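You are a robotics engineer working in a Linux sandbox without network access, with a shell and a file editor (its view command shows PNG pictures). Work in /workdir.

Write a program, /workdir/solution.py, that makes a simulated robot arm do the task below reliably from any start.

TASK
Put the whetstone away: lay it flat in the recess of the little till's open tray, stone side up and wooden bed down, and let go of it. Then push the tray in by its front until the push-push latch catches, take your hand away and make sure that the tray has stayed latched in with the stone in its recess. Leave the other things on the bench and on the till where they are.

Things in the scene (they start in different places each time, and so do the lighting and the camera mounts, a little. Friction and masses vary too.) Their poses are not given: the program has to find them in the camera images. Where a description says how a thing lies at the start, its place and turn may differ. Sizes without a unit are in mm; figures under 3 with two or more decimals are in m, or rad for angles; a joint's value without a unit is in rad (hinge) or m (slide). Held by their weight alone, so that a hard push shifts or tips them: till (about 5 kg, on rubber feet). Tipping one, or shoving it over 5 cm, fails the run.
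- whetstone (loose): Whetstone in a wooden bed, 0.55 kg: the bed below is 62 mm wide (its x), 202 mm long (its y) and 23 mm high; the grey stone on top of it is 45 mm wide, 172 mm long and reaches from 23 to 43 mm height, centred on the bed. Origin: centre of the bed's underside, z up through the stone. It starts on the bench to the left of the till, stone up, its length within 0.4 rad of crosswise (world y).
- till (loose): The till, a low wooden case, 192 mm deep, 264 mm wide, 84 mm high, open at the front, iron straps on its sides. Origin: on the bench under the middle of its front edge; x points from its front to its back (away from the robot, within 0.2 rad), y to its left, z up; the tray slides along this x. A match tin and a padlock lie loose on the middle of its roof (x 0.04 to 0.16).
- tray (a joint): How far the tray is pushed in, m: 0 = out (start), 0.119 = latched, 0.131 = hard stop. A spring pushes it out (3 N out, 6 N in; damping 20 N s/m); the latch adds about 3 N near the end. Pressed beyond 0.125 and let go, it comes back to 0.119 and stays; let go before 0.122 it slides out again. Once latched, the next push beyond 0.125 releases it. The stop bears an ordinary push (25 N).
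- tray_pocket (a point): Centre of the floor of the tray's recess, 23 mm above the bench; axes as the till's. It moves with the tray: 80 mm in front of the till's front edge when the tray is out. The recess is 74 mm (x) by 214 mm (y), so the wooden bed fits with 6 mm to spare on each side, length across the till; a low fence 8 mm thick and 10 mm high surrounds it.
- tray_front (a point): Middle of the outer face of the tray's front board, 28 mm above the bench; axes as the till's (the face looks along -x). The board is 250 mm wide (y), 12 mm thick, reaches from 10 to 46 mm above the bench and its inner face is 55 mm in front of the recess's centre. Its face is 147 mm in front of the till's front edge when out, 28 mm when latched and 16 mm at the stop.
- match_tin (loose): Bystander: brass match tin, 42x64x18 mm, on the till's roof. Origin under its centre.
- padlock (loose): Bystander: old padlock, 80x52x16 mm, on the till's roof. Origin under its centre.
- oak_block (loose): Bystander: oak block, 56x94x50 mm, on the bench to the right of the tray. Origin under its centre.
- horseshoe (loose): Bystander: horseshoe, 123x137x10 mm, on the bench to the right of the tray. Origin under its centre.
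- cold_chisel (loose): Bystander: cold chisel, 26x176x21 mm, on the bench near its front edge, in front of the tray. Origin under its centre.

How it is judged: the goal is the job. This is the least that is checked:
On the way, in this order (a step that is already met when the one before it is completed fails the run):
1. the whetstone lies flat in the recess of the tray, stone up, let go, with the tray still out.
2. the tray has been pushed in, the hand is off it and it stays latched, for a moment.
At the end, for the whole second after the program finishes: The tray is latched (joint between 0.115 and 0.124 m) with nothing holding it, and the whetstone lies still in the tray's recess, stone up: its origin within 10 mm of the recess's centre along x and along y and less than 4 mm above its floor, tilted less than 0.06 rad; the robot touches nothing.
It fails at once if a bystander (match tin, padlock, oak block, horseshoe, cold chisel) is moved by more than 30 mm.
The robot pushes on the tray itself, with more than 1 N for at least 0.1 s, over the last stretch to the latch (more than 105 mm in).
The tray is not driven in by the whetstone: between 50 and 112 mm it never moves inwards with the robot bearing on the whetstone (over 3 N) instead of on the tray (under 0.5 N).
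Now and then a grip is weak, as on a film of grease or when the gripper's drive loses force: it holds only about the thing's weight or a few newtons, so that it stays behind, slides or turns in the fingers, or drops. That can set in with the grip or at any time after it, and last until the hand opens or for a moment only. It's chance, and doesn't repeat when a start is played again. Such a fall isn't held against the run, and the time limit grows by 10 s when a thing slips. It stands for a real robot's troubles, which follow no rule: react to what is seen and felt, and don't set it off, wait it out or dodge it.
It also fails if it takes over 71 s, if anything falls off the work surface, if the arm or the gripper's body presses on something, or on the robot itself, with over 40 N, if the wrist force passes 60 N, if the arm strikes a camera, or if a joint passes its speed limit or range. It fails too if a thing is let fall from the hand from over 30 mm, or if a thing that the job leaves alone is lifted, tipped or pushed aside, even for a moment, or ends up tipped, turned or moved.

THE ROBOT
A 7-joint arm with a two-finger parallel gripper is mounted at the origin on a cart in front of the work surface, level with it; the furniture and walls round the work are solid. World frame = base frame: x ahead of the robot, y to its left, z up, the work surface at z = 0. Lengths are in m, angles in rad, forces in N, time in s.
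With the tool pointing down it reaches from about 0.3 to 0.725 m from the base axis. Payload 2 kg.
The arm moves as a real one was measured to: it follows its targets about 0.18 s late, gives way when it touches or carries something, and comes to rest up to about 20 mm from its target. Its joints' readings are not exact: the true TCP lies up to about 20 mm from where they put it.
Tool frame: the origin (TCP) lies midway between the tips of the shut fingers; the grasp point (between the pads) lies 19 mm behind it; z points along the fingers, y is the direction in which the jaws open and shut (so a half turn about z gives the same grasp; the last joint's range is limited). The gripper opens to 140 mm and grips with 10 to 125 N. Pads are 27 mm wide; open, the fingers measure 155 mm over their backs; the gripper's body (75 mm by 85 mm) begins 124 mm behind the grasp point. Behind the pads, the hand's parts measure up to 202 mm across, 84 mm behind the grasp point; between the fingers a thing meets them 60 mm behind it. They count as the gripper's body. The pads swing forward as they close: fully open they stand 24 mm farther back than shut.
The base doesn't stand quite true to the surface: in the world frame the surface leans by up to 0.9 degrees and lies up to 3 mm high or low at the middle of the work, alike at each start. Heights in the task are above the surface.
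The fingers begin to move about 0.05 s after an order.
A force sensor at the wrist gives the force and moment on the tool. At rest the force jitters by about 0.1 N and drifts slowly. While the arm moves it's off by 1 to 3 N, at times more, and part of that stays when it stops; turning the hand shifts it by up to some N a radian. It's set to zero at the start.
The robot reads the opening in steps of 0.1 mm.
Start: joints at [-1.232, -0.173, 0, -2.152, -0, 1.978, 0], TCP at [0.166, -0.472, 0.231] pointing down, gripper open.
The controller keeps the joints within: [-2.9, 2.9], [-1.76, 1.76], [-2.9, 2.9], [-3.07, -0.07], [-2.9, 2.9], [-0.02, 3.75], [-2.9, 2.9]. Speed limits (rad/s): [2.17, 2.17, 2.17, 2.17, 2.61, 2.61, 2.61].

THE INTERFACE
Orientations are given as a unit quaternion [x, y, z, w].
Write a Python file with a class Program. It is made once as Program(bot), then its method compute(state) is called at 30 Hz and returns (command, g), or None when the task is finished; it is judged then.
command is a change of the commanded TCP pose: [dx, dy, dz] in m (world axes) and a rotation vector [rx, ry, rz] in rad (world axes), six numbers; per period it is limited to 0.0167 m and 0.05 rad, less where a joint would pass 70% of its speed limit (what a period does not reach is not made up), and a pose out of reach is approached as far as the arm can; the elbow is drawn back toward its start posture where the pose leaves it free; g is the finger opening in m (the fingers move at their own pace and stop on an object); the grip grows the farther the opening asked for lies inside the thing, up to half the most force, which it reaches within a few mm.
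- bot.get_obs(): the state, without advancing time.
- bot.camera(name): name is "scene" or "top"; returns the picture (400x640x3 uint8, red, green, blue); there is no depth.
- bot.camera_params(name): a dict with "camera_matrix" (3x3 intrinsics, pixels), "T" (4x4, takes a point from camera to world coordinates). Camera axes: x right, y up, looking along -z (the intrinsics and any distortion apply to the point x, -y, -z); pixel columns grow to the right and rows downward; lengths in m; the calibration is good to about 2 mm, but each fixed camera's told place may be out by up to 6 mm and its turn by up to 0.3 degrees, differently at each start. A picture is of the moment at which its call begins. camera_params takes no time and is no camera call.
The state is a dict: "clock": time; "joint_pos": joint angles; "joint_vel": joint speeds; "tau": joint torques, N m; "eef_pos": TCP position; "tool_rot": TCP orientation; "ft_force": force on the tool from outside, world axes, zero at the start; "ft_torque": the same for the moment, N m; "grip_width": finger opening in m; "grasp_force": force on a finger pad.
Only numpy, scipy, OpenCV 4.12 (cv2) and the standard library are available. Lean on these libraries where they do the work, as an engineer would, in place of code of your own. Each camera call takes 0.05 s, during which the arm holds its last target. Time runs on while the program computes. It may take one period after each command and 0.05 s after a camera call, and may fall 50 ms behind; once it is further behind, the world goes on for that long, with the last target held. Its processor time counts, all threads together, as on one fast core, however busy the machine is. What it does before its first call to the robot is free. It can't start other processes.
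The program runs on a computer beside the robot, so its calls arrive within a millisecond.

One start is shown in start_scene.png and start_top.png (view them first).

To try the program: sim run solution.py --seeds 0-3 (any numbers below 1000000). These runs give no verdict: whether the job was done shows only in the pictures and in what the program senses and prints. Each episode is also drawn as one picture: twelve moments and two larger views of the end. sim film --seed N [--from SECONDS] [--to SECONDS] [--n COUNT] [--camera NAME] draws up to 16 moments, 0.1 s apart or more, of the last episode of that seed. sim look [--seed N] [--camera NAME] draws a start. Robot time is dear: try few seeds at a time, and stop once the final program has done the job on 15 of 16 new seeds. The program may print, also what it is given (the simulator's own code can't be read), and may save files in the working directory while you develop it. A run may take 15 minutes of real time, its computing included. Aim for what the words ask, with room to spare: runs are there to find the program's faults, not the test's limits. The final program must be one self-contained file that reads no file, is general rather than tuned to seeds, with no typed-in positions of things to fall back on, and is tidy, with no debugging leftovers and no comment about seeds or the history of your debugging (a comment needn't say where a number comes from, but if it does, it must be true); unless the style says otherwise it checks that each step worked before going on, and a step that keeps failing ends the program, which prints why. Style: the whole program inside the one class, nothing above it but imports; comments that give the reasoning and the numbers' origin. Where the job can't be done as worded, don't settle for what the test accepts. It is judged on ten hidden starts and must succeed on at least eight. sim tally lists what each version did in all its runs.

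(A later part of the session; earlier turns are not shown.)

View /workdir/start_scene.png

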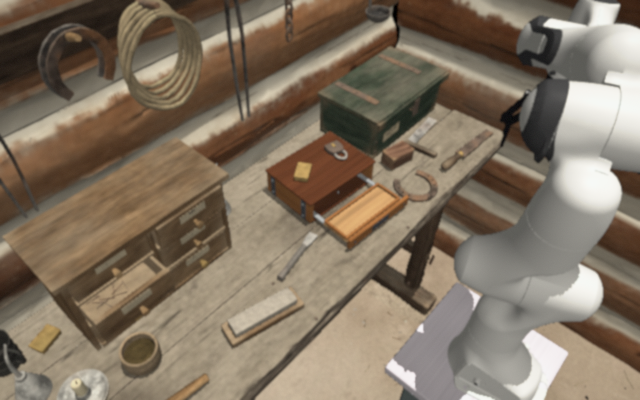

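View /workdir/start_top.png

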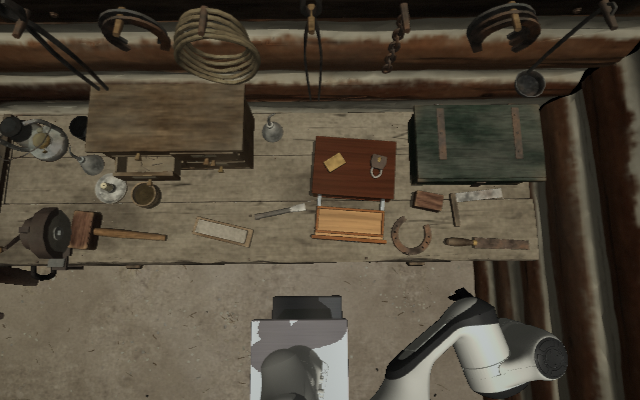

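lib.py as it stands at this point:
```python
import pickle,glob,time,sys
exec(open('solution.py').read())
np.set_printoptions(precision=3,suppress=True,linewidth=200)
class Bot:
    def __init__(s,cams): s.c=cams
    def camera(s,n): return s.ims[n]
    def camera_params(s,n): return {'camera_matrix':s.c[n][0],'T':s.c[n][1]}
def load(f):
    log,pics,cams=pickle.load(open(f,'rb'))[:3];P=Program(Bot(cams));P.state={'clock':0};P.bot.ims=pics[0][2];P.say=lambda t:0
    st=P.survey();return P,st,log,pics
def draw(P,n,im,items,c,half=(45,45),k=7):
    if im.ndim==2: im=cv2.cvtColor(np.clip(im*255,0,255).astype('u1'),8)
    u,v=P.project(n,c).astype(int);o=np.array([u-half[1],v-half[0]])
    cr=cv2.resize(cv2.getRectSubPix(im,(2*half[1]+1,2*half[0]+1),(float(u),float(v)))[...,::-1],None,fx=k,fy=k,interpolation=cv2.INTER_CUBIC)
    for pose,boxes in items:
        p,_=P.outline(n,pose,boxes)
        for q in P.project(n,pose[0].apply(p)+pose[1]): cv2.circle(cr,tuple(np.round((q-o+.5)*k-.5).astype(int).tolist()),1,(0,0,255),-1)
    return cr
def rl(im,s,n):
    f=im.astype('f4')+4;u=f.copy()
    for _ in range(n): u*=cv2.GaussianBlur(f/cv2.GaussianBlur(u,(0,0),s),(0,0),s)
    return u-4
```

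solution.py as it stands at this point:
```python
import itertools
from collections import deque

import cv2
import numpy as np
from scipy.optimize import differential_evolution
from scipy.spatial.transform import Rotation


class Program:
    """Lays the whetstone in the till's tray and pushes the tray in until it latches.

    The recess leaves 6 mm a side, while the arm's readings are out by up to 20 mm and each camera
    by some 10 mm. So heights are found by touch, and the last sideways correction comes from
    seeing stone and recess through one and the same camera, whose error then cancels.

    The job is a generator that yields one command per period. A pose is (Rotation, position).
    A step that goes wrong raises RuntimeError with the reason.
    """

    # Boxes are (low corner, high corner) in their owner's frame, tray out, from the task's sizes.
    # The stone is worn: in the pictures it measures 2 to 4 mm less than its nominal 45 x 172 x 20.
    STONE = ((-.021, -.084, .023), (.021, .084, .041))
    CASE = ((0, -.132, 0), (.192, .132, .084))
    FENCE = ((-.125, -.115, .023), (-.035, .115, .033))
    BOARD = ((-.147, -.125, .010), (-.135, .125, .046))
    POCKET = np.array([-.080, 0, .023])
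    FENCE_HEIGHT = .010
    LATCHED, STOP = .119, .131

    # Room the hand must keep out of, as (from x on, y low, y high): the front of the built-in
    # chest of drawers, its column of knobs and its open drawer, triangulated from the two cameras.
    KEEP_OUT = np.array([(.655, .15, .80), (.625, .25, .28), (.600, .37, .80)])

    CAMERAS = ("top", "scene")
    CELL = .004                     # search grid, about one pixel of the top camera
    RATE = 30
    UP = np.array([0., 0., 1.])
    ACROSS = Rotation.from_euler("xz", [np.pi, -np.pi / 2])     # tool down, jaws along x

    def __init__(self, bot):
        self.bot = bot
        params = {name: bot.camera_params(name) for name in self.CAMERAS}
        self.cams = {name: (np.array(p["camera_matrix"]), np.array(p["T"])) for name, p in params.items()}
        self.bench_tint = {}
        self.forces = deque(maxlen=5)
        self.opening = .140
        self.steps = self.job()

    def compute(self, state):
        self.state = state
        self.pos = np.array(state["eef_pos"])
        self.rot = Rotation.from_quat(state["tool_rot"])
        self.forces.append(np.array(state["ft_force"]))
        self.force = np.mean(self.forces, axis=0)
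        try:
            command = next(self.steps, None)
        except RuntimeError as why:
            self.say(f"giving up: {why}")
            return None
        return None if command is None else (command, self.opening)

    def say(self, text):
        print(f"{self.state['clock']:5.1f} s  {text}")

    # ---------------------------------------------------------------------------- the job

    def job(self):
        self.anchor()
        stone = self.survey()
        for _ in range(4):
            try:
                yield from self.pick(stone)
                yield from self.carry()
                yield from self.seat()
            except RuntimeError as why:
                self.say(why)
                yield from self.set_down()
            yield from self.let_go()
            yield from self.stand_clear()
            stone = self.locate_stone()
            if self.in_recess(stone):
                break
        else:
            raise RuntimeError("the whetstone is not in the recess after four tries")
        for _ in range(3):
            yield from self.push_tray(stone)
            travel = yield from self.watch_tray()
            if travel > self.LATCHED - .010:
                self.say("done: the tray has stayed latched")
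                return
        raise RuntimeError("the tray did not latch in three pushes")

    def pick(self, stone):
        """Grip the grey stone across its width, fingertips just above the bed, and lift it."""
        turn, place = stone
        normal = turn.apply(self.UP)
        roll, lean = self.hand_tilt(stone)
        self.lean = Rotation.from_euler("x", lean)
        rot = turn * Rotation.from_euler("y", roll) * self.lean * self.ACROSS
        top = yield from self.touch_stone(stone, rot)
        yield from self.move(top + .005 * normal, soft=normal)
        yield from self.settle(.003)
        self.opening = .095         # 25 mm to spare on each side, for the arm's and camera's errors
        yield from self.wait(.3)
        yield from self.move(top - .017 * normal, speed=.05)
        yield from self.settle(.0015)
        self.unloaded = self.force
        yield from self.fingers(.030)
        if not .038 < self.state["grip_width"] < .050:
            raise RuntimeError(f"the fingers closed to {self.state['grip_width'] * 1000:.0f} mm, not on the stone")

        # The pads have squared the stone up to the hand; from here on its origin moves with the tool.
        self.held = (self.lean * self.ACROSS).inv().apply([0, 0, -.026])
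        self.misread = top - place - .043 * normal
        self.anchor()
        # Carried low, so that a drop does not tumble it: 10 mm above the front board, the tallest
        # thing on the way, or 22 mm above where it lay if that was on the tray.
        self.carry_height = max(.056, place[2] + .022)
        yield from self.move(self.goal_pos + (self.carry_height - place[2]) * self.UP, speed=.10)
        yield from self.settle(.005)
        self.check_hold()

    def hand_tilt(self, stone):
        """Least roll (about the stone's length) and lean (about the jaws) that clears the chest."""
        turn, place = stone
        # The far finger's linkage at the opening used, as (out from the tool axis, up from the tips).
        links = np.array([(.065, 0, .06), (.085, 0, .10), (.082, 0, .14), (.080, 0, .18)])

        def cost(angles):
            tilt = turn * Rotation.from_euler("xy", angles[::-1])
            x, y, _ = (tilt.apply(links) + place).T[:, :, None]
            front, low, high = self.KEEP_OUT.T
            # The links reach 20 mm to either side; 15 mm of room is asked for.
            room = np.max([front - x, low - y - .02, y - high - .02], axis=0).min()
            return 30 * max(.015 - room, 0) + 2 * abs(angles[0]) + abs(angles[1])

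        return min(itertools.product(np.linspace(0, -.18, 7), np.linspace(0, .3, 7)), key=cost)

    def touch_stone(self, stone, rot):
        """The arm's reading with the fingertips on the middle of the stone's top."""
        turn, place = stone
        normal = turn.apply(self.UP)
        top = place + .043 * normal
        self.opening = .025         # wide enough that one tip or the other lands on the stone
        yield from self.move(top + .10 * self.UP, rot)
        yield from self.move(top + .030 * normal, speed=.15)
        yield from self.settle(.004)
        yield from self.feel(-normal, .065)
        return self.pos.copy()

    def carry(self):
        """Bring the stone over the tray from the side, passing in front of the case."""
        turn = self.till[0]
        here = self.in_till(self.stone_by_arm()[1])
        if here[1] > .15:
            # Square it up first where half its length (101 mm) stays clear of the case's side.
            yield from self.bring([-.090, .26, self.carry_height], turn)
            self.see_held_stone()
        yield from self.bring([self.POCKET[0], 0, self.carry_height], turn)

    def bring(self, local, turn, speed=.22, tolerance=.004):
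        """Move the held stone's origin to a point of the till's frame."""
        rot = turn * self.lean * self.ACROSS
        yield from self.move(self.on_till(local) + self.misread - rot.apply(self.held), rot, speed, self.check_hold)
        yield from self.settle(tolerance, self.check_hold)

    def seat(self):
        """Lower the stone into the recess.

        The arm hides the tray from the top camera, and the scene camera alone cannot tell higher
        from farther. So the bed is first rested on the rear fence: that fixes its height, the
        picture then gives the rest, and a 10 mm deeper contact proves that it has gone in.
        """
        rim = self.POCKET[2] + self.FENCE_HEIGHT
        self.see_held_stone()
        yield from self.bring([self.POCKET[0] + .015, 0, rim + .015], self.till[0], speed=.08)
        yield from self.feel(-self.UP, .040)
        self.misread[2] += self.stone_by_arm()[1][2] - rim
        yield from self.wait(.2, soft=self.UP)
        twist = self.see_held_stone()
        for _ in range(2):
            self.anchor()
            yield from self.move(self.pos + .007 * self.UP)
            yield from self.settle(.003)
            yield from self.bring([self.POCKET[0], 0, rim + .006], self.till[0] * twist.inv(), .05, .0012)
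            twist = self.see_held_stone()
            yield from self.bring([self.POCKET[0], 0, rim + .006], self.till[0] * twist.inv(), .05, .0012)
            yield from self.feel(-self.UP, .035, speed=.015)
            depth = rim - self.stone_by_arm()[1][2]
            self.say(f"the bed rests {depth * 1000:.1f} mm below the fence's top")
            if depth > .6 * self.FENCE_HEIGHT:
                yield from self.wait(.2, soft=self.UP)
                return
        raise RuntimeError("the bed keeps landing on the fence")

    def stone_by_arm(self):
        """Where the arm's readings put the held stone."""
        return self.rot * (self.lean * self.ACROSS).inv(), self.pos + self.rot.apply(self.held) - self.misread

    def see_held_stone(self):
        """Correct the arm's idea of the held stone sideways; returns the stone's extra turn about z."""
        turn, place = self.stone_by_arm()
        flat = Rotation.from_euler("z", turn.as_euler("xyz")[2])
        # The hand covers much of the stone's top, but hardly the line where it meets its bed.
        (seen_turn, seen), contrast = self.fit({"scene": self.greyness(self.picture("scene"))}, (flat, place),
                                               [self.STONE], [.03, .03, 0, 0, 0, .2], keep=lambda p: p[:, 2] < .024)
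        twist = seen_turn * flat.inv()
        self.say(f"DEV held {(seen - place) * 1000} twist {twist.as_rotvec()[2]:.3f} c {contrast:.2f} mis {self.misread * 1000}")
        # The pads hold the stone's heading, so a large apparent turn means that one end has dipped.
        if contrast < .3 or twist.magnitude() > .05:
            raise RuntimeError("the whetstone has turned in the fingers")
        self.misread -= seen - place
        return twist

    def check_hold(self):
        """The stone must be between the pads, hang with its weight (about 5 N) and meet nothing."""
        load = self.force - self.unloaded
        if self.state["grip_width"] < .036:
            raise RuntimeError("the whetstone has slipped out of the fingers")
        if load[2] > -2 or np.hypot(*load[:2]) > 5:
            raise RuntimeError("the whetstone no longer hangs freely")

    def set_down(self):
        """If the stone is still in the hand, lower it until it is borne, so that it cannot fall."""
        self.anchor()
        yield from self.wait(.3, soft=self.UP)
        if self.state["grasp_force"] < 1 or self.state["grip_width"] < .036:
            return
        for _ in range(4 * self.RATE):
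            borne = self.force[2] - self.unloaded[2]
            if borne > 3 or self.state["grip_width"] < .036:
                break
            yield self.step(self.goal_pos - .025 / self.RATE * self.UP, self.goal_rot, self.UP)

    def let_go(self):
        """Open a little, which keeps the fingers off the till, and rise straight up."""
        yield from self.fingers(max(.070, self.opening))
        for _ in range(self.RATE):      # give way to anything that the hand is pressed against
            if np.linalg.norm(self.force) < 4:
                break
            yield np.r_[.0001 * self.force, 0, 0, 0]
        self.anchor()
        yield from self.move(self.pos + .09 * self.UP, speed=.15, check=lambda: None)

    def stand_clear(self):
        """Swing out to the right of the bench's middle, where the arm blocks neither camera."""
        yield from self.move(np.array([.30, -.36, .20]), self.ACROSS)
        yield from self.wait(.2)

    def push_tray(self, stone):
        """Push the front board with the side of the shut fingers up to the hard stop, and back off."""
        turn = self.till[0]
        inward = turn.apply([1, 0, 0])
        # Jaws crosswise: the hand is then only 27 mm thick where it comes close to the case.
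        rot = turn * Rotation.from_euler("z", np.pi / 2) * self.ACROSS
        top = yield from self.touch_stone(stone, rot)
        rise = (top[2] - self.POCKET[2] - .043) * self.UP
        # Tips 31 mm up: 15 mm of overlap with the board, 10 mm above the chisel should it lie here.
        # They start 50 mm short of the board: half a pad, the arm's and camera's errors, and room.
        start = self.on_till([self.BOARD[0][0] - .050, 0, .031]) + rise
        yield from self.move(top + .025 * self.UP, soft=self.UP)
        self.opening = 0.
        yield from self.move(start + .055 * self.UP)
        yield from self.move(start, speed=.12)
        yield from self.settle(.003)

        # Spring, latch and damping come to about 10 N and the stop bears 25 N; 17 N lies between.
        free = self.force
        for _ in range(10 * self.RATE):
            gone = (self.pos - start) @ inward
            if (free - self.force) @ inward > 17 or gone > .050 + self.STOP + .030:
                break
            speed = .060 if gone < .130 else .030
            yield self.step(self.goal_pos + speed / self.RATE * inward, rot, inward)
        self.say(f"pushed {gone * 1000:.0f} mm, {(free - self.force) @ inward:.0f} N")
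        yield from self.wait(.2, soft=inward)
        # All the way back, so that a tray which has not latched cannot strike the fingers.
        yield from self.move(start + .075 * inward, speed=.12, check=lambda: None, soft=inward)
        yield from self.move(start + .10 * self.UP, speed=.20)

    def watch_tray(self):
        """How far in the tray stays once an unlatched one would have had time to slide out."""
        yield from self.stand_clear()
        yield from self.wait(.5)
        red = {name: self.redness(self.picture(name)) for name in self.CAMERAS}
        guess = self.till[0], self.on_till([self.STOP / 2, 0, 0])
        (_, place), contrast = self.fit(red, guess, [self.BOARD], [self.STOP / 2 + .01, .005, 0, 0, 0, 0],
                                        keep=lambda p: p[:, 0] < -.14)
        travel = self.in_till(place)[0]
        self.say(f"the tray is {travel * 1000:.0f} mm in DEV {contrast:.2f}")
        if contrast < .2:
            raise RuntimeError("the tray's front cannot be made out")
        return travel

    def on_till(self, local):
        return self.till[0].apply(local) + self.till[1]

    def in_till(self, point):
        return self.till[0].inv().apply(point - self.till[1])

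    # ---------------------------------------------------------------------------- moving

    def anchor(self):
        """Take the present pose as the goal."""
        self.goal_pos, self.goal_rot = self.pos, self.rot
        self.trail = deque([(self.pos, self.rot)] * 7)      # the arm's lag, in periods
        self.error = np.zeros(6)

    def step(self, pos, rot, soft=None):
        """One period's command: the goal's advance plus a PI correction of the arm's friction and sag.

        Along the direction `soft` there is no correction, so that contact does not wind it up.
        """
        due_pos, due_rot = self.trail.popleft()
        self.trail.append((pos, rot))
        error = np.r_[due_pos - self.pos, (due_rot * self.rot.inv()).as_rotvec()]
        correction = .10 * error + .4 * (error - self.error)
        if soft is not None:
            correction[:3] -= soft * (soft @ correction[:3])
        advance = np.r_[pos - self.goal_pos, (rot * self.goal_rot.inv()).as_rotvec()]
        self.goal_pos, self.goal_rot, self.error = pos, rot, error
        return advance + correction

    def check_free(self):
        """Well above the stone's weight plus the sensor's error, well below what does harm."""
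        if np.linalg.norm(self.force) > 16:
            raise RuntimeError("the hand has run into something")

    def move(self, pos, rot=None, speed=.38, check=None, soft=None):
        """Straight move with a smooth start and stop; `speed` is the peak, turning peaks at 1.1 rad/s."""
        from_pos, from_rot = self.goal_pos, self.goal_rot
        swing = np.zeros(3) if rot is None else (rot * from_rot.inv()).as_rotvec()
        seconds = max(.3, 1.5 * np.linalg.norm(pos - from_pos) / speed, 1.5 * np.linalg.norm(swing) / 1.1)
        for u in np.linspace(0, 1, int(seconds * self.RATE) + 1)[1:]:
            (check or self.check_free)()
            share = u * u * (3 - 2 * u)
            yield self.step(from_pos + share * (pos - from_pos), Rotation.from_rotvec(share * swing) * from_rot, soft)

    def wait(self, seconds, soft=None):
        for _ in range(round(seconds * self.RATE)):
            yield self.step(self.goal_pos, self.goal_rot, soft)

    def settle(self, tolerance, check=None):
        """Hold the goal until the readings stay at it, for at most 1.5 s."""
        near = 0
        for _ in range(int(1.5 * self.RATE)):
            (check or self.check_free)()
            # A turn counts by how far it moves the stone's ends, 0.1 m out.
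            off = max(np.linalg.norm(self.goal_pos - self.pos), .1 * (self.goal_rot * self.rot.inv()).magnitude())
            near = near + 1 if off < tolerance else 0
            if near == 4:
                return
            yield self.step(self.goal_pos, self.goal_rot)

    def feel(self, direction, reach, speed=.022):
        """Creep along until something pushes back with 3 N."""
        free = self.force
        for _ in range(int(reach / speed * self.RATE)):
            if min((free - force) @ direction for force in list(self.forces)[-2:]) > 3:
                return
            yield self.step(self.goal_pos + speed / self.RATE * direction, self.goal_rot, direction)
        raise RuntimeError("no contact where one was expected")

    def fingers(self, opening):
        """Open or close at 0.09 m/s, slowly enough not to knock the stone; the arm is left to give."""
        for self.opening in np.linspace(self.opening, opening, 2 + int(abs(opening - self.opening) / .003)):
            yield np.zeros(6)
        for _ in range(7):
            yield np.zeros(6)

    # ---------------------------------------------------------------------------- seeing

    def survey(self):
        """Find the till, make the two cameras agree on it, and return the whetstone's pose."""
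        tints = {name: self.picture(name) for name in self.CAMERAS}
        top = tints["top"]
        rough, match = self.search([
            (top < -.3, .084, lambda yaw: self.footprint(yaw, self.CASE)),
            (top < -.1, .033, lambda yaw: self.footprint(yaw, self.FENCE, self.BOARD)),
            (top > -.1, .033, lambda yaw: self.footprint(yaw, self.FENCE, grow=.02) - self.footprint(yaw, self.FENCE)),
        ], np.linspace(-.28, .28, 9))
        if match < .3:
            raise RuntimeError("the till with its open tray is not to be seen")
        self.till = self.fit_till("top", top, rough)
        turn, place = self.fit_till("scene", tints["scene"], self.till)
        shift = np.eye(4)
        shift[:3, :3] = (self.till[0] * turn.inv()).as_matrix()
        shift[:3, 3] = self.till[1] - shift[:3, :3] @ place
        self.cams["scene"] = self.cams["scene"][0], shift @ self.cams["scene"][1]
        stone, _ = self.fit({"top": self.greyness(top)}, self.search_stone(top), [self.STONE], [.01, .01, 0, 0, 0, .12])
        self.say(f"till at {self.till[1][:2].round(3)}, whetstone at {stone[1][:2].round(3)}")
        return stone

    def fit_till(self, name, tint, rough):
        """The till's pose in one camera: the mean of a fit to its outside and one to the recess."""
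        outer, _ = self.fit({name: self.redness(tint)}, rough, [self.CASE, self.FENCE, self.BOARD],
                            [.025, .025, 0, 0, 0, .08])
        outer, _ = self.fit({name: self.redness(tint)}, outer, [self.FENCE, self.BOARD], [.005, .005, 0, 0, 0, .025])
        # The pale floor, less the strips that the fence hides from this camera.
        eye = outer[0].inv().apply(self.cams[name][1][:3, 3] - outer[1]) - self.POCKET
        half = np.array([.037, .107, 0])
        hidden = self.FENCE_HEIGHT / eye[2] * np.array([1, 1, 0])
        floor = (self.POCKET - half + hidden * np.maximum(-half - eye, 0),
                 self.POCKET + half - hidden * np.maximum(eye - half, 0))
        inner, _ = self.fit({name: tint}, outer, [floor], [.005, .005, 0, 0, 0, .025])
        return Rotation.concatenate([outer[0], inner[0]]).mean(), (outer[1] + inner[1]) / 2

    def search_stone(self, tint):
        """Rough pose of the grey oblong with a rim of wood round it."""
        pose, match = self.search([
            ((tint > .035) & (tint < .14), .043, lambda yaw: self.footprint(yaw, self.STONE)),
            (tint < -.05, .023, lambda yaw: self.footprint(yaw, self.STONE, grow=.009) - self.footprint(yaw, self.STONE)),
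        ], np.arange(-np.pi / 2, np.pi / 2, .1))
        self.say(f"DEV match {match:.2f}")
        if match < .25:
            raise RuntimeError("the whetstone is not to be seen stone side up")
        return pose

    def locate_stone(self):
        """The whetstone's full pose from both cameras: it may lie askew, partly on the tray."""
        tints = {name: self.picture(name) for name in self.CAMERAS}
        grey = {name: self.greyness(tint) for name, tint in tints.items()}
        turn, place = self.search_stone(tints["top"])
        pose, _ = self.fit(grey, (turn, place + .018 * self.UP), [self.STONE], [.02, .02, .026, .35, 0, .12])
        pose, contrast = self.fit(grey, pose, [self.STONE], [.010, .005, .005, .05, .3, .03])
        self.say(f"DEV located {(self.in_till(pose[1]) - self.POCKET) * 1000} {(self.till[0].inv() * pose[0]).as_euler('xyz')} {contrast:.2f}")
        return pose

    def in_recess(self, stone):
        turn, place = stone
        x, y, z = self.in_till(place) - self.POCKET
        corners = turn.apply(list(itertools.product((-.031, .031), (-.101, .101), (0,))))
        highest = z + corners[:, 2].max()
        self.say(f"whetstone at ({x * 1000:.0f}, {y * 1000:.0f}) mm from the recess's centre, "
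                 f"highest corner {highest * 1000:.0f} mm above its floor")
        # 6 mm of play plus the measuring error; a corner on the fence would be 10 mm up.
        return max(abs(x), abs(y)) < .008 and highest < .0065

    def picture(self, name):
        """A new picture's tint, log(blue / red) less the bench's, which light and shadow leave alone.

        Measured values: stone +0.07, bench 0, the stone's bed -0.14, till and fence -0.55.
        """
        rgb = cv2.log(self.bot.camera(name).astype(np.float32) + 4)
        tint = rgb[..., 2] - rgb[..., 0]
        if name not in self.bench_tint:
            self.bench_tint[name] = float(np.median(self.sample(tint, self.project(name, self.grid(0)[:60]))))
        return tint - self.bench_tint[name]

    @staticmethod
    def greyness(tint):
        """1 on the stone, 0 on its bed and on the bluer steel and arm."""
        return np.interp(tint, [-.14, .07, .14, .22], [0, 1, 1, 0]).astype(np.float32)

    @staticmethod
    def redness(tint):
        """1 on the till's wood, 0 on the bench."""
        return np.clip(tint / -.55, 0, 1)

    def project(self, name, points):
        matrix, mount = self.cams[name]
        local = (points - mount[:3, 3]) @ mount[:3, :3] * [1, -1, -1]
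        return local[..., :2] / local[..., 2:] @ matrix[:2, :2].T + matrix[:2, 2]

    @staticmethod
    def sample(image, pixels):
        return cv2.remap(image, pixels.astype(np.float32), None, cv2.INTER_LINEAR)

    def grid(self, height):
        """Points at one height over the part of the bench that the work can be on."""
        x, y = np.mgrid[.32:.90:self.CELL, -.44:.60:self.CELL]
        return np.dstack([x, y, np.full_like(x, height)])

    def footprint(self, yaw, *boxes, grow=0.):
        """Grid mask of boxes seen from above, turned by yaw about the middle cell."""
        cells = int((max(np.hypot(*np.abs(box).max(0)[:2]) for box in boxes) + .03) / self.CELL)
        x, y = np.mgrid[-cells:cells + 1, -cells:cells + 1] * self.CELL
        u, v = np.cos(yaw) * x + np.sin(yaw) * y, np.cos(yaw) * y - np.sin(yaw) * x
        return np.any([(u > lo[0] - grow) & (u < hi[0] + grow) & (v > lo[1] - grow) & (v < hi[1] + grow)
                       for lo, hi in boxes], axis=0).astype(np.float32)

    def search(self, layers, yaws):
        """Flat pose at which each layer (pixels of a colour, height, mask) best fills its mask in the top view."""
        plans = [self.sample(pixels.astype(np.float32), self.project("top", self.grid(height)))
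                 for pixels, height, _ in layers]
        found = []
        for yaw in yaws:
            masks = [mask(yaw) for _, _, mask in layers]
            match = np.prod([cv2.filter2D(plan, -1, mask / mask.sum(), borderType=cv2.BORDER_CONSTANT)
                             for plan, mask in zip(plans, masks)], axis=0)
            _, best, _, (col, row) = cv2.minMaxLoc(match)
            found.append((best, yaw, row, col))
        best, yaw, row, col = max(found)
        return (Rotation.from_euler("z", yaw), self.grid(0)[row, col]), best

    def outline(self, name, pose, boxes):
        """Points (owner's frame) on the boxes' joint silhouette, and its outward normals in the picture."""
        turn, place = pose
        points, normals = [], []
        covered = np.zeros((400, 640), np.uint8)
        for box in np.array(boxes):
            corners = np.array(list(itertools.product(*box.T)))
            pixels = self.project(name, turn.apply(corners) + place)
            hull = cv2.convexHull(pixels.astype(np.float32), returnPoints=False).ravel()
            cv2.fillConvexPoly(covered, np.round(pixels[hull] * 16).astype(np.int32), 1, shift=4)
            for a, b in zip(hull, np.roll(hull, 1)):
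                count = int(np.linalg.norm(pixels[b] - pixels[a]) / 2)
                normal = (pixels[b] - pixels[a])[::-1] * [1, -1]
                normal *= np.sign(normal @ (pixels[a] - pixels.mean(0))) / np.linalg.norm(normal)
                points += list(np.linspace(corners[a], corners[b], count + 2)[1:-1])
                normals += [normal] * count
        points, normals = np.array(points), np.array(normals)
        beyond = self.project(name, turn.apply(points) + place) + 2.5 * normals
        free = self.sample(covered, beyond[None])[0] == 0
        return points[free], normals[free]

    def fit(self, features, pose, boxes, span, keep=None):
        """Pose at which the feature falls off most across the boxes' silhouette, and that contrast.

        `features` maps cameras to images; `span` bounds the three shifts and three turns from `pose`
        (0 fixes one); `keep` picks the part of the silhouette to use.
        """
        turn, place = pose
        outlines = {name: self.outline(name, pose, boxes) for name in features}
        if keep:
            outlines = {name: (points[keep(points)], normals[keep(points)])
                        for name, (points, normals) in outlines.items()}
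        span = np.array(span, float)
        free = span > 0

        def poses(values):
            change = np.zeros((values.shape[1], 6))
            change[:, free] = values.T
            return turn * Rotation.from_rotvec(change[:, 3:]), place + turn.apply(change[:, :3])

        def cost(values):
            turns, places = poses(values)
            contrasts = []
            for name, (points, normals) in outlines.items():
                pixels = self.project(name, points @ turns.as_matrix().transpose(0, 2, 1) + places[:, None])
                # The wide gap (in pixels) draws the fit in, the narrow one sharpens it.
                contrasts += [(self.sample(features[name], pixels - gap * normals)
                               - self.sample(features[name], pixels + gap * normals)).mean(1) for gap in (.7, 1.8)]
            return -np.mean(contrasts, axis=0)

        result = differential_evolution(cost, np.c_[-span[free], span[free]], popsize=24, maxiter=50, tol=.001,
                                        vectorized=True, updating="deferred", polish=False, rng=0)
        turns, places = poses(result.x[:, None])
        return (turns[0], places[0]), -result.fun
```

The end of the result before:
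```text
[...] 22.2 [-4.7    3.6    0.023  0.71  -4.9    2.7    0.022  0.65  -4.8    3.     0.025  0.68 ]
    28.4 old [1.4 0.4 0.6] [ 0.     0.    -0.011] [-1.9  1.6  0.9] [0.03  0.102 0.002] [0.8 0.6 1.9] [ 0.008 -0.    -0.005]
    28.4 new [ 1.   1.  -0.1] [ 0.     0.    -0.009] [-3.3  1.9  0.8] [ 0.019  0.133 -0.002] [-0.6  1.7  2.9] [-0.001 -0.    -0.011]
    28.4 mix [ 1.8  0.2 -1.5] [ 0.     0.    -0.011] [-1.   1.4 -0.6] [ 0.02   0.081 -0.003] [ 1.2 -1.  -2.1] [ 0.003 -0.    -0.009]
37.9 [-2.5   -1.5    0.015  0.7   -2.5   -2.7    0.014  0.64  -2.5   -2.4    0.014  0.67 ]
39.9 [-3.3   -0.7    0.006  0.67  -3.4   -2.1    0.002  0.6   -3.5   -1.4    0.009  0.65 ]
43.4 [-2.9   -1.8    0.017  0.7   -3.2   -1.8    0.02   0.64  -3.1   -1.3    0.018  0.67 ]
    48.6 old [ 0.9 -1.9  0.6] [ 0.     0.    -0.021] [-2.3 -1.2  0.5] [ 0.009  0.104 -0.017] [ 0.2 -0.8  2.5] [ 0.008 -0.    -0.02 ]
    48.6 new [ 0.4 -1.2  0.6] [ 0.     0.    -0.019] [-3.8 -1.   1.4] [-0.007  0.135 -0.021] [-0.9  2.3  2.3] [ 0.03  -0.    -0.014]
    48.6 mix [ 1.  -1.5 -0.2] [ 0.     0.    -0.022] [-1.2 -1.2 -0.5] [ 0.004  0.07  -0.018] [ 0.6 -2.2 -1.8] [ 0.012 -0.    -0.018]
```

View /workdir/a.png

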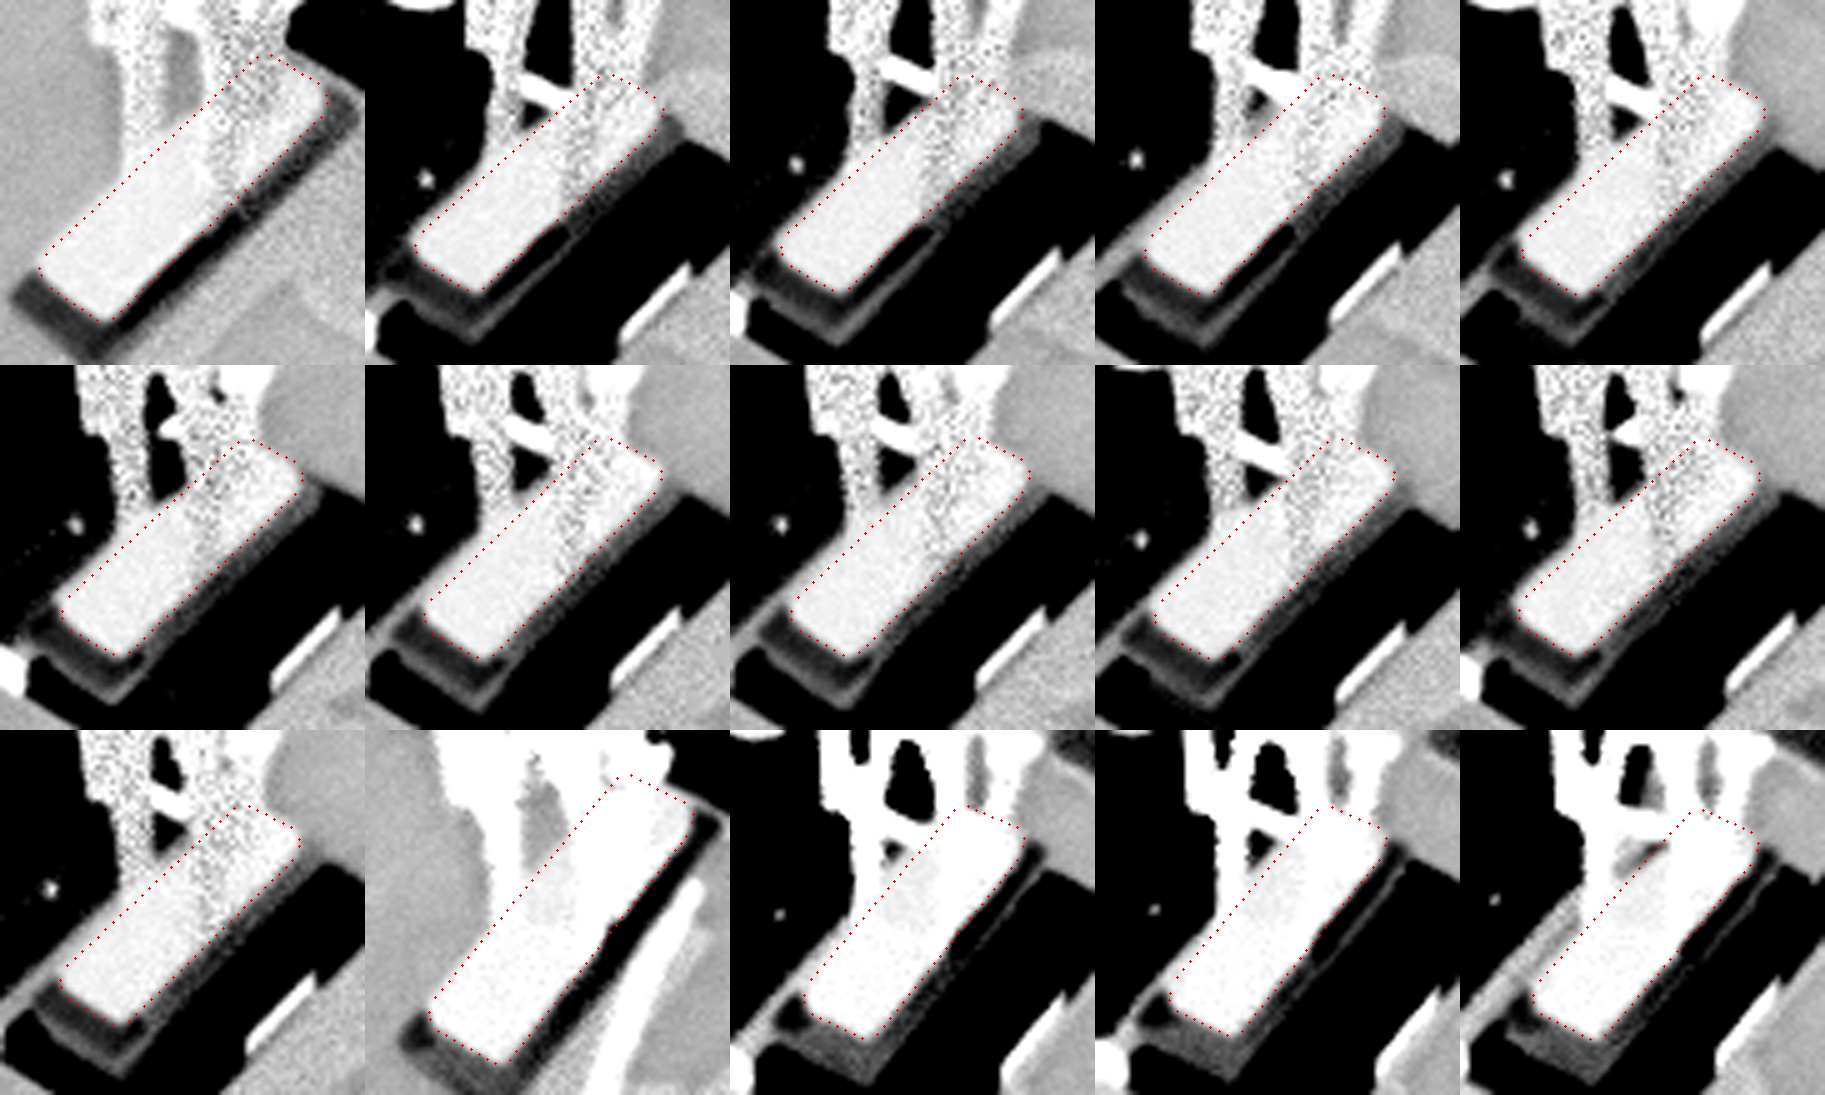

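```bash
cd /workdir; python3 - <<'E'
s=open('solution.py').read()
def rep(a,b):
    global s
    assert s.count(a)==1,a
    s=s.replace(a,b)
def between(a,b,new):
    global s
    i=s.index(a);j=s.index(b,i);s=s[:i]+new+s[j:]
rep('''    ACROSS = Rotation.from_euler("xz", [np.pi, -np.pi / 2])     # tool down, jaws along x
''','''    DOWN = Rotation.from_euler("x", np.pi)      # tool pointing down, jaws along y
''')
between('        for _ in range(3):\n            yield from self.push_tray','    def hand_tilt','''        for _ in range(3):
            yield from self.push_tray()
            yield from self.stand_clear()
            # By now an unlatched tray has had over 2 s, time enough to slide most of the way out.
            if self.tray_travel() > self.LATCHED - .010:
                break
        else:
            raise RuntimeError("the tray did not latch in three pushes")
        self.check_stowed(stone)
        self.say("done: the tray has stayed latched with the whetstone in it")

    def pick(self, stone):
        """Grip the grey stone across its width, fingertips just above the bed, and lift it."""
        turn, place = stone
        normal = turn.apply(self.UP)
        # Jaws across the stone, whichever way round keeps the last joint 0.3 rad inside its range.
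        last_joint = np.arctan2(place[1], place[0]) - turn.as_euler("xyz")[2] + np.pi / 2
        across = Rotation.from_euler("z", -np.pi / 2 if last_joint < 2.6 else np.pi / 2)
        lean, roll = self.hand_tilt(stone)
        self.grip = Rotation.from_euler("xy", [lean, roll]) * across * self.DOWN

        # Feel for the top, with the fingers just so far apart that one or the other must land on it.
        top = place + .043 * normal
        self.opening = .025
        yield from self.move(top + .10 * self.UP, turn * self.grip)
        yield from self.move(top + .032 * normal, speed=.15)
        yield from self.wait(.3)
        yield from self.feel(-normal, .070, .028)
        touch = self.pos
        self.misread = touch - top
        # A leaning pad, 27 mm wide, touches with its corner.
        self.height_error = self.misread[2] - .0135 * np.sin(lean)

        yield from self.move(touch + .009 * normal, soft=normal)
        yield from self.wait(.2, soft=normal)
        self.opening = .095         # 25 mm to spare on each side, for the arm's and camera's errors
        yield from self.wait(.15, soft=normal)
        yield from self.move(touch - .017 * normal, speed=.06)
        yield from self.settle(.002)
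        self.unloaded = self.force
        yield from self.fingers(.030)
        if not .038 < self.state["grip_width"] < .050:
            raise RuntimeError(f"the fingers closed to {self.state['grip_width'] * 1000:.0f} mm, not on the stone")

        # Carried low, so that a drop does not tumble it: 10 mm above the front board, the tallest
        # thing on the way, or 22 mm above where it lay if that was on the tray.
        self.carry_height = max(.056, place[2] + .022)
        self.anchor()
        yield from self.move(self.pos + (self.carry_height - place[2]) * self.UP, speed=.11)
        yield from self.settle(.006)
        self.check_hold()

''')
rep('Least roll (about the stone\'s length) and lean (about the jaws)','Least lean (about the jaws) and roll (about the stone\'s length)')
rep('angles[::-1]','angles')
rep("15 mm of room is asked for.","15 mm of room is asked for. Roll costs\n            # more than lean, because it takes the pads out of parallel with the stone's sides.")
rep("2 * abs(angles[0]) + abs(angles[1])","abs(angles[0]) + 3 * abs(angles[1])")
rep("np.linspace(0, -.18, 7), np.linspace(0, .3, 7)","np.linspace(0, .3, 7), np.linspace(0, -.09, 4)")
between('    def touch_stone','    def on_till','''    def carry(self):
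        """Bring the stone over the tray from the side, passing in front of the case."""
        if self.in_till(self.stone_by_arm()[1])[1] > .15:
            # Square it up first, where half its length (101 mm) stays clear of the case's side.
            yield from self.bring([-.090, .26, self.carry_height], .25, .008, self.check_hold)
        else:
            yield from self.bring([self.POCKET[0], 0, self.carry_height], .20, .008, self.check_hold)
        self.see_held_stone()
        # 17 mm too far in, the bed overlaps the rear fence by 11 mm.
        yield from self.bring([self.POCKET[0] + .017, 0, self.carry_height], .25, .005, self.check_hold)

    def bring(self, local, speed, tolerance, check, soft=None):
        """Move the held stone's origin to a point of the till's frame, square to the till."""
        turn = self.till[0]
        yield from self.move(self.on_till(local) + self.misread + turn.apply(self.TIPS), turn * self.grip,
                             speed, check, soft)
        yield from self.settle(tolerance, check, soft)

    def seat(self):
        """Lower the stone into the recess.

        The arm hides the tray from the top camera, and the scene camera alone cannot tell higher
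        from farther. So the bed is first rested lightly on the rear fence: that fixes its height,
        and the picture gives the rest. It is then slid off the fence, towards the robot, which the
        tray cannot follow. A contact about 10 mm deeper proves that it has gone in.
        """
        rim = self.POCKET[2] + self.FENCE_HEIGHT
        yield from self.feel(-self.UP, self.carry_height - rim + .025, .025, self.check_grip)
        self.misread[2] += self.stone_by_arm()[1][2] - rim
        for _ in range(2):
            self.anchor()
            yield from self.move(self.pos + .006 * self.UP, soft=self.UP)       # eases the pressure
            for tolerance in (.003, .0015):
                self.see_held_stone()
                yield from self.bring([self.POCKET[0], 0, rim + .006], .05, tolerance, self.check_grip, self.UP)
            yield from self.feel(-self.UP, .035, .018, self.check_grip)
            depth = rim - self.stone_by_arm()[1][2]
            self.say(f"the bed rests {depth * 1000:.1f} mm below the fence's top")
            if depth > self.FENCE_HEIGHT / 2:
                yield from self.wait(.2, soft=self.UP)
                return
        raise RuntimeError("the bed keeps landing on the fence")

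    def stone_by_arm(self):
        """Where the arm's readings put the held stone."""
        turn = self.rot * self.grip.inv()
        return turn, self.pos - turn.apply(self.TIPS) - self.misread

    def see_held_stone(self):
        """Correct the arm's idea of the held stone's place, given its height."""
        turn, place = self.stone_by_arm()
        flat = Rotation.from_euler("z", turn.as_euler("xyz")[2])
        # The hand covers much of the stone's top, but hardly the line where it meets its bed.
        (seen_turn, seen), contrast = self.fit({"scene": self.greyness("scene", self.picture("scene"))}, (flat, place),
                                               [self.STONE], [.035, .035, 0, 0, 0, .2], keep=lambda p: p[:, 2] < .024)
        self.say(f"DEV held {(seen - place) * 1000} twist {(seen_turn * flat.inv()).as_rotvec()[2]:.3f} c {contrast:.2f} mis {self.misread * 1000}")
        # The pads hold the stone's heading, so an apparent turn well over the 0.03 rad that light
        # and blur can feign means that one end has dipped.
        if contrast < .3 or (seen_turn * flat.inv()).magnitude() > .06:
            raise RuntimeError("the whetstone has turned in the fingers")
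        self.misread -= seen - place

    def check_grip(self):
        """The stone must be between the pads and meet nothing sideways."""
        if self.state["grip_width"] < .036:
            raise RuntimeError("the whetstone has slipped out of the fingers")
        if np.linalg.norm((self.force - self.unloaded)[:2]) > 6:
            raise RuntimeError("the whetstone has run into something")

    def check_hold(self):
        """In the air its weight, about 5 N less up to 3 N of sensor error, must be felt as well."""
        self.check_grip()
        if self.force[2] - self.unloaded[2] > -1:
            raise RuntimeError("the whetstone no longer hangs from the hand")

    def set_down(self):
        """If the stone is still in the hand, lower it until it lies, so that it cannot fall."""
        self.anchor()
        yield from self.wait(.2, soft=np.eye(3))
        for _ in range(4 * self.RATE):
            width, borne = self.state["grip_width"], self.force[2] - self.unloaded[2]
            if self.opening > width or width < .036 or borne > 4:
                return
            if borne > -2 and self.state["grasp_force"] > 20:
                # One end may be down first; a lighter grip lets the stone swivel flat.
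                self.opening = max(self.opening, width - .004) + .0002
            yield self.step(self.goal_pos - .030 / self.RATE * self.UP, self.goal_rot, self.UP)

    def let_go(self):
        """Open only a little, which keeps the fingers off the till, and rise straight up."""
        yield from self.fingers(max(.070, self.opening))
        for _ in range(self.RATE):      # give way to anything that the hand is pressed against
            if np.linalg.norm(self.force) < 4:
                break
            yield np.r_[.0001 * self.force, 0, 0, 0]
        self.anchor()
        yield from self.move(self.pos + .09 * self.UP, speed=.20)

    def stand_clear(self):
        """Swing out to the right, where the arm blocks neither camera, turning halfway to the pushing pose."""
        yield from self.move(np.array([.30, -.36, .20]), Rotation.concatenate([self.goal_rot, self.DOWN]).mean())
        yield from self.wait(.2)

    def push_tray(self):
        """Push the front board with the side of the shut fingers up to the hard stop, and back off."""
        inward, sideways, _ = self.till[0].as_matrix().T
        # Jaws crosswise: the hand is then only 27 mm thick where it comes close to the case.
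        rot = self.till[0] * self.DOWN
        # Tips 33 mm up: 13 mm of overlap with the board, 12 mm above the chisel should it lie here.
        # They start 50 mm short of the board: half a pad, the arm's and camera's errors, and room.
        start = self.on_till([self.BOARD[0][0] - .050, 0, .033 + self.height_error])
        self.opening = 0.
        yield from self.move(start + .060 * self.UP, rot)
        yield from self.move(start, speed=.09)
        yield from self.settle(.004)

        # The tray's rails guide the fingers sideways. Spring, latch and damping come to about 10 N
        # and the stop bears 25 N; 17 N lies between. The last 40 mm or so are taken slowly.
        level = np.array([inward, sideways])
        free = self.force
        for _ in range(10 * self.RATE):
            gone, push = (self.pos - start) @ inward, (free - self.force) @ inward
            if push > 17 or gone > .050 + self.STOP + .030:
                break
            yield self.step(self.goal_pos + (.070 if gone < .130 else .040) / self.RATE * inward, rot, level)
        self.say(f"pushed {gone * 1000:.0f} mm, ending at {push:.0f} N")
        yield from self.wait(.1, soft=level)
        yield from self.move(start + .080 * inward, speed=.16, check=lambda: None, soft=level)
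        yield from self.move(start + .10 * self.UP, speed=.25)

    def tray_travel(self):
        """How far in the tray is, from the outer edges of its front board."""
        red = {name: self.redness(name, self.picture(name)) for name in self.CAMERAS}
        guess = self.till[0], self.on_till([self.STOP / 2, 0, 0])
        (_, place), contrast = self.fit(red, guess, [self.BOARD], [self.STOP / 2 + .01, .005, 0, 0, 0, 0],
                                        keep=lambda p: p[:, 0] < -.14)
        if contrast < .3:
            raise RuntimeError("the tray's front cannot be made out")
        travel = self.in_till(place)[0]
        self.say(f"the tray is {travel * 1000:.0f} mm in DEV {contrast:.2f}")
        return travel

    def check_stowed(self, stone):
        """Under the roof's edge the scene camera must see the bed's shoulder, not the redder empty tray."""
        tint = self.tint("scene", self.picture("scene"))
        x, y = np.mgrid[-.036:-.019:.002, -.07:.07:.005]
        shoulder = np.dstack([x, y, np.full_like(x, .023)]) + self.in_till(stone[1]) + [self.LATCHED, 0, 0]
        strip = self.sample(tint, self.project("scene", self.on_till(shoulder.reshape(-1, 3)).reshape(shoulder.shape)))
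        self.say(f"DEV strip {strip.mean(1)}")
        if strip.mean(1).max() < -.28:
            raise RuntimeError("the tray is latched, but the whetstone is not to be seen in it")

''')
rep('''    FENCE_HEIGHT = .010
''','''    FENCE_HEIGHT = .010
    TIPS = np.array([0, 0, .026])       # where on the whetstone the fingertips hold it
''')
rep("        self.opening = .140\n","        self.opening = .140\n        self.unloaded = np.zeros(3)\n")
between('    def step(','    def check_free','''    def step(self, pos, rot, soft=None, gain=.12):
        """One period's command: the goal's advance plus a PI correction of the arm's friction and sag.

        Along the direction or directions `soft` there is no correction, so that contact does not
        wind it up. Sideways the arm is least damped and bears the least proportional gain.
        """
        due_pos, due_rot = self.trail.popleft()
        self.trail.append((pos, rot))
        error = np.r_[due_pos - self.pos, (due_rot * self.rot.inv()).as_rotvec()]
        correction = gain * error + (error - self.error) * [.9, .4, .7, .4, .9, .6]
        correction[:3] = self.firm(correction[:3], soft)
        advance = np.r_[pos - self.goal_pos, (rot * self.goal_rot.inv()).as_rotvec()]
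        self.goal_pos, self.goal_rot, self.error = pos, rot, error
        return advance + correction

    @staticmethod
    def firm(vector, soft):
        """The part of a vector that is square to the soft directions."""
        return vector if soft is None else vector - np.atleast_2d(soft) @ vector @ np.atleast_2d(soft)

''')
rep('''            yield self.step(from_pos + share * (pos - from_pos), Rotation.from_rotvec(share * swing) * from_rot, soft)
''','''            # Little integral gain: under way most of the error is lag, and summing it overshoots.
            yield self.step(from_pos + share * (pos - from_pos), Rotation.from_rotvec(share * swing) * from_rot,
                            soft, gain=.04)
''')
between('    def settle(','    def fingers','''    def settle(self, tolerance, check=None, soft=None):
        """Hold the goal until the readings stay at it, for at most 1.5 s."""
        near = 0
        for _ in range(int(1.5 * self.RATE)):
            (check or self.check_free)()
            # A turn counts by how far it moves the stone's ends, 0.1 m out.
            off = max(np.linalg.norm(self.firm(self.goal_pos - self.pos, soft)),
                      .1 * (self.goal_rot * self.rot.inv()).magnitude())
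            near = near + 1 if off < tolerance else 0
            if near == 4:
                return
            yield self.step(self.goal_pos, self.goal_rot, soft)

    def feel(self, direction, reach, speed, check=None):
        """Creep along until something pushes back with 3 N more than at the outset."""
        free = self.force
        for _ in range(int(reach / speed * self.RATE)):
            (check or self.check_free)()
            if min((free - force) @ direction for force in list(self.forces)[-2:]) > 3:
                return
            yield self.step(self.goal_pos + speed / self.RATE * direction, self.goal_rot, direction)
        raise RuntimeError("no contact where one was expected")

''')
rep('''        tints = {name: self.picture(name) for name in self.CAMERAS}
        top = tints["top"]
''','''        pictures = {name: self.picture(name) for name in self.CAMERAS}
        for name, picture in pictures.items():
            # The nearer part of the grid is mostly bare bench.
            bench = self.sample(picture, self.project(name, self.grid(0)[:60]))
            self.bench_ratio[name] = float(np.median(bench[..., 2] / bench[..., 0]))
        top = self.tint("top", pictures["top"])
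''')
rep("self.bench_tint = {}","self.bench_ratio = {}")
rep('self.fit_till("top", top, rough)','self.fit_till("top", pictures["top"], rough)')
rep('tints["scene"], self.till','pictures["scene"], self.till')
rep('''self.fit({"top": self.greyness(top)}, self.search_stone(top), [self.STONE], [.01''','''self.fit({"top": self.greyness("top", pictures["top"])}, self.search_stone(top),
                            [self.STONE], [.01''')
rep("name, tint, rough","name, picture, rough")
rep('''        outer, _ = self.fit({name: self.redness(tint)}, rough, [self.CASE, self.FENCE, self.BOARD],
                            [.025''','''        red = {name: self.redness(name, picture)}
        outer, _ = self.fit(red, rough, [self.CASE, self.FENCE, self.BOARD], [.025''')
rep("self.fit({name: self.redness(tint)}, outer","self.fit(red, outer")
rep("{name: tint}, outer","{name: self.tint(name, picture)}, outer")
between('    def locate_stone','    def project','''    def locate_stone(self):
        """The whetstone's pose from both cameras, wherever it has been put or has dropped."""
        pictures = {name: self.picture(name) for name in self.CAMERAS}
        grey = {name: self.greyness(name, picture) for name, picture in pictures.items()}
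        turn, place = self.search_stone(self.tint("top", pictures["top"]))
        flat, contrast = self.fit(grey, (turn, place + .018 * self.UP), [self.STONE], [.02, .02, .026, 0, 0, .12])
        # Tilt is measured far less well than height, so it is fitted only if the stone lies on something.
        askew, _ = self.fit(grey, flat, [self.STONE], [.01, .01, .012, .35, 0, .05])
        askew, c2 = self.fit(grey, askew, [self.STONE], [.012, .005, .005, .05, .3, .03])
        for pose in (flat, askew):
            self.say(f"DEV located {(self.in_till(pose[1]) - self.POCKET) * 1000} {(self.till[0].inv() * pose[0]).as_euler('xyz')} {contrast:.2f} {c2:.2f}")
        return flat if self.in_recess(flat) or askew[1][2] < .007 else askew

    def in_recess(self, stone):
        """Within the 6 mm of play, and not the 5 mm higher that it lies with an edge on the fence."""
        x, y, z = self.in_till(stone[1]) - self.POCKET
        twist = (self.till[0].inv() * stone[0]).magnitude()
        return max(abs(x), abs(y)) < .008 and abs(z) < .003 and twist < .08

    def picture(self, name):
        """A new picture, lifted by 4 grey levels to keep colour ratios tame in the dark."""
        return self.bot.camera(name).astype(np.float32) + 4

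    def tint(self, name, picture):
        """log(blue / red) less the bench's, which light and shadow leave alone.

        Measured values: stone +0.075, bench 0, the stone's bed -0.14, till and fence -0.55.
        """
        return cv2.log(picture[..., 2] / picture[..., 0] / self.bench_ratio[name])

    def greyness(self, name, picture):
        """1 on the stone, about 0 on its bed.

        Linear in the pixels but for a smooth divisor, so that blur does not shift the edge between
        the stone's dark side and the lit bed, as it does in the tint.
        """
        red, blue = picture[..., 0], picture[..., 2] / (self.bench_ratio[name] * 1.078)     # exp(0.075)
        return np.clip(1 + 4 * (blue - red) / cv2.GaussianBlur(red, (0, 0), 6), 0, 1)

    def redness(self, name, picture):
        """1 on the till's wood, 0 on the bench."""
        return np.clip(self.tint(name, picture) / -.55, 0, 1)

''')
open('solution.py','w').write(s)
E
cat > v15.py <<'E'
from lib import *
for h in (.041,.039,.037):
  Program.STONE=((-.021,-.084,.023),(.021,.084,h));print(h)
  for f in sys.argv[1:]:
    P,st,log,pics=load(f);P.say=lambda t:print(t) if 'loc' in t or 'str' in t else 0
    for tag,s,ims in pics:
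      if len(ims)<2: continue
      P.bot.ims=ims
      if float(tag)<60: q=P.locate_stone()
      else: P.check_stowed(q)
for x,y,a in [(.569,.251,.1),(.557,.224,.27),(.544,.344,0),(.544,.344,.3),(.553,.316,-.06),(.557,.242,-.4),(.53,.29,0),(.56,.3,0),(.5,.3,0),(.57,.17,.3),(.577,-.1,0)]:
    print(x,y,a,np.array(P.hand_tilt((Rotation.from_euler('z',a),np.array([x,y,0])))))
E
python3 v15.py logs/r_632_126.pkl logs/r_553_115.pkl
```

```text
0.041
DEV located [ 34.124 364.969  19.078] [0.    0.    0.102] nan nan
DEV located [ 28.785 353.862  22.088] [0.157 0.031 0.051] nan nan
DEV located [ 11.417 -15.456  19.078] [0.    0.    0.002] nan nan
DEV located [  4.997 -25.975  22.088] [ 0.157  0.031 -0.049] nan nan
DEV located [ 15.32  -19.552  19.078] [0.    0.    0.002] nan nan
DEV located [  8.899 -30.07   22.088] [ 0.157  0.031 -0.049] nan nan
DEV located [ 93.69  446.078  19.078] [0.    0.    0.006] nan nan
DEV located [ 87.313 435.533  22.088] [ 0.157  0.031 -0.045] nan nan
DEV located [ 13.317 -19.648  19.078] [0.    0.    0.006] nan nan
DEV located [  6.939 -30.192  22.088] [ 0.157  0.031 -0.045] nan nan
DEV located [ 12.837 -23.619  19.078] [0.    0.    0.006] nan nan
DEV located [  6.46  -34.163  22.088] [ 0.157  0.031 -0.045] nan nan
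DEV strip [nan nan nan nan nan nan nan nan nan]
0.039
DEV located [ 34.124 364.969  19.078] [0.    0.    0.102] nan nan
DEV located [ 28.785 353.862  22.088] [0.157 0.031 0.051] nan nan
DEV located [ 11.417 -15.456  19.078] [0.    0.    0.002] nan nan
DEV located [  4.997 -25.975  22.088] [ 0.157  0.031 -0.049] nan nan
DEV located [ 15.32  -19.552  19.078] [0.    0.    0.002] nan nan
DEV located [  8.899 -30.07   22.088] [ 0.157  0.031 -0.049] nan nan
DEV located [ 93.69  446.078  19.078] [0.    0.    0.006] nan nan
DEV located [ 87.313 435.533  22.088] [ 0.157  0.031 -0.045] nan nan
DEV located [ 13.317 -19.648  19.078] [0.    0.    0.006] nan nan
DEV located [  6.939 -30.192  22.088] [ 0.157  0.031 -0.045] nan nan
DEV located [ 12.837 -23.619  19.078] [0.    0.    0.006] nan nan
DEV located [  6.46  -34.163  22.088] [ 0.157  0.031 -0.045] nan nan
DEV strip [nan nan nan nan nan nan nan nan nan]
0.037
DEV located [ 34.124 364.969  19.078] [0.    0.    0.102] nan nan
DEV located [ 28.785 353.862  22.088] [0.157 0.031 0.051] nan nan
DEV located [ 11.417 -15.456  19.078] [0.    0.    0.002] nan nan
DEV located [  4.997 -25.975  22.088] [ 0.157  0.031 -0.049] nan nan
DEV located [ 15.32  -19.552  19.078] [0.    0.    0.002] nan nan
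DEV located [  8.899 -30.07   22.088] [ 0.157  0.031 -0.049] nan nan
DEV located [ 93.69  446.078  19.078] [0.    0.    0.006] nan nan
DEV located [ 87.313 435.533  22.088] [ 0.157  0.031 -0.045] nan nan
DEV located [ 13.317 -19.648  19.078] [0.    0.    0.006] nan nan
DEV located [  6.939 -30.192  22.088] [ 0.157  0.031 -0.045] nan nan
DEV located [ 12.837 -23.619  19.078] [0.    0.    0.006] nan nan
DEV located [  6.46  -34.163  22.088] [ 0.157  0.031 -0.045] nan nan
DEV strip [nan nan nan nan nan nan nan nan nan]
0.569 0.251 0.1 [0.2 0. ]
0.557 0.224 0.27 [0.3 0. ]
0.544 0.344 0 [0.15 0.  ]
0.544 0.344 0.3 [0.3 0. ]
0.553 0.316 -0.06 [0. 0.]
0.557 0.242 -0.4 [0.05 0.  ]
0.53 0.29 0 [ 0.   -0.03]
0.56 0.3 0 [0. 0.]
0.5 0.3 0 [0. 0.]
0.57 0.17 0.3 [0. 0.]
0.577 -0.1 0 [0. 0.]
<string>:402: RuntimeWarning: invalid value encountered in divide
```

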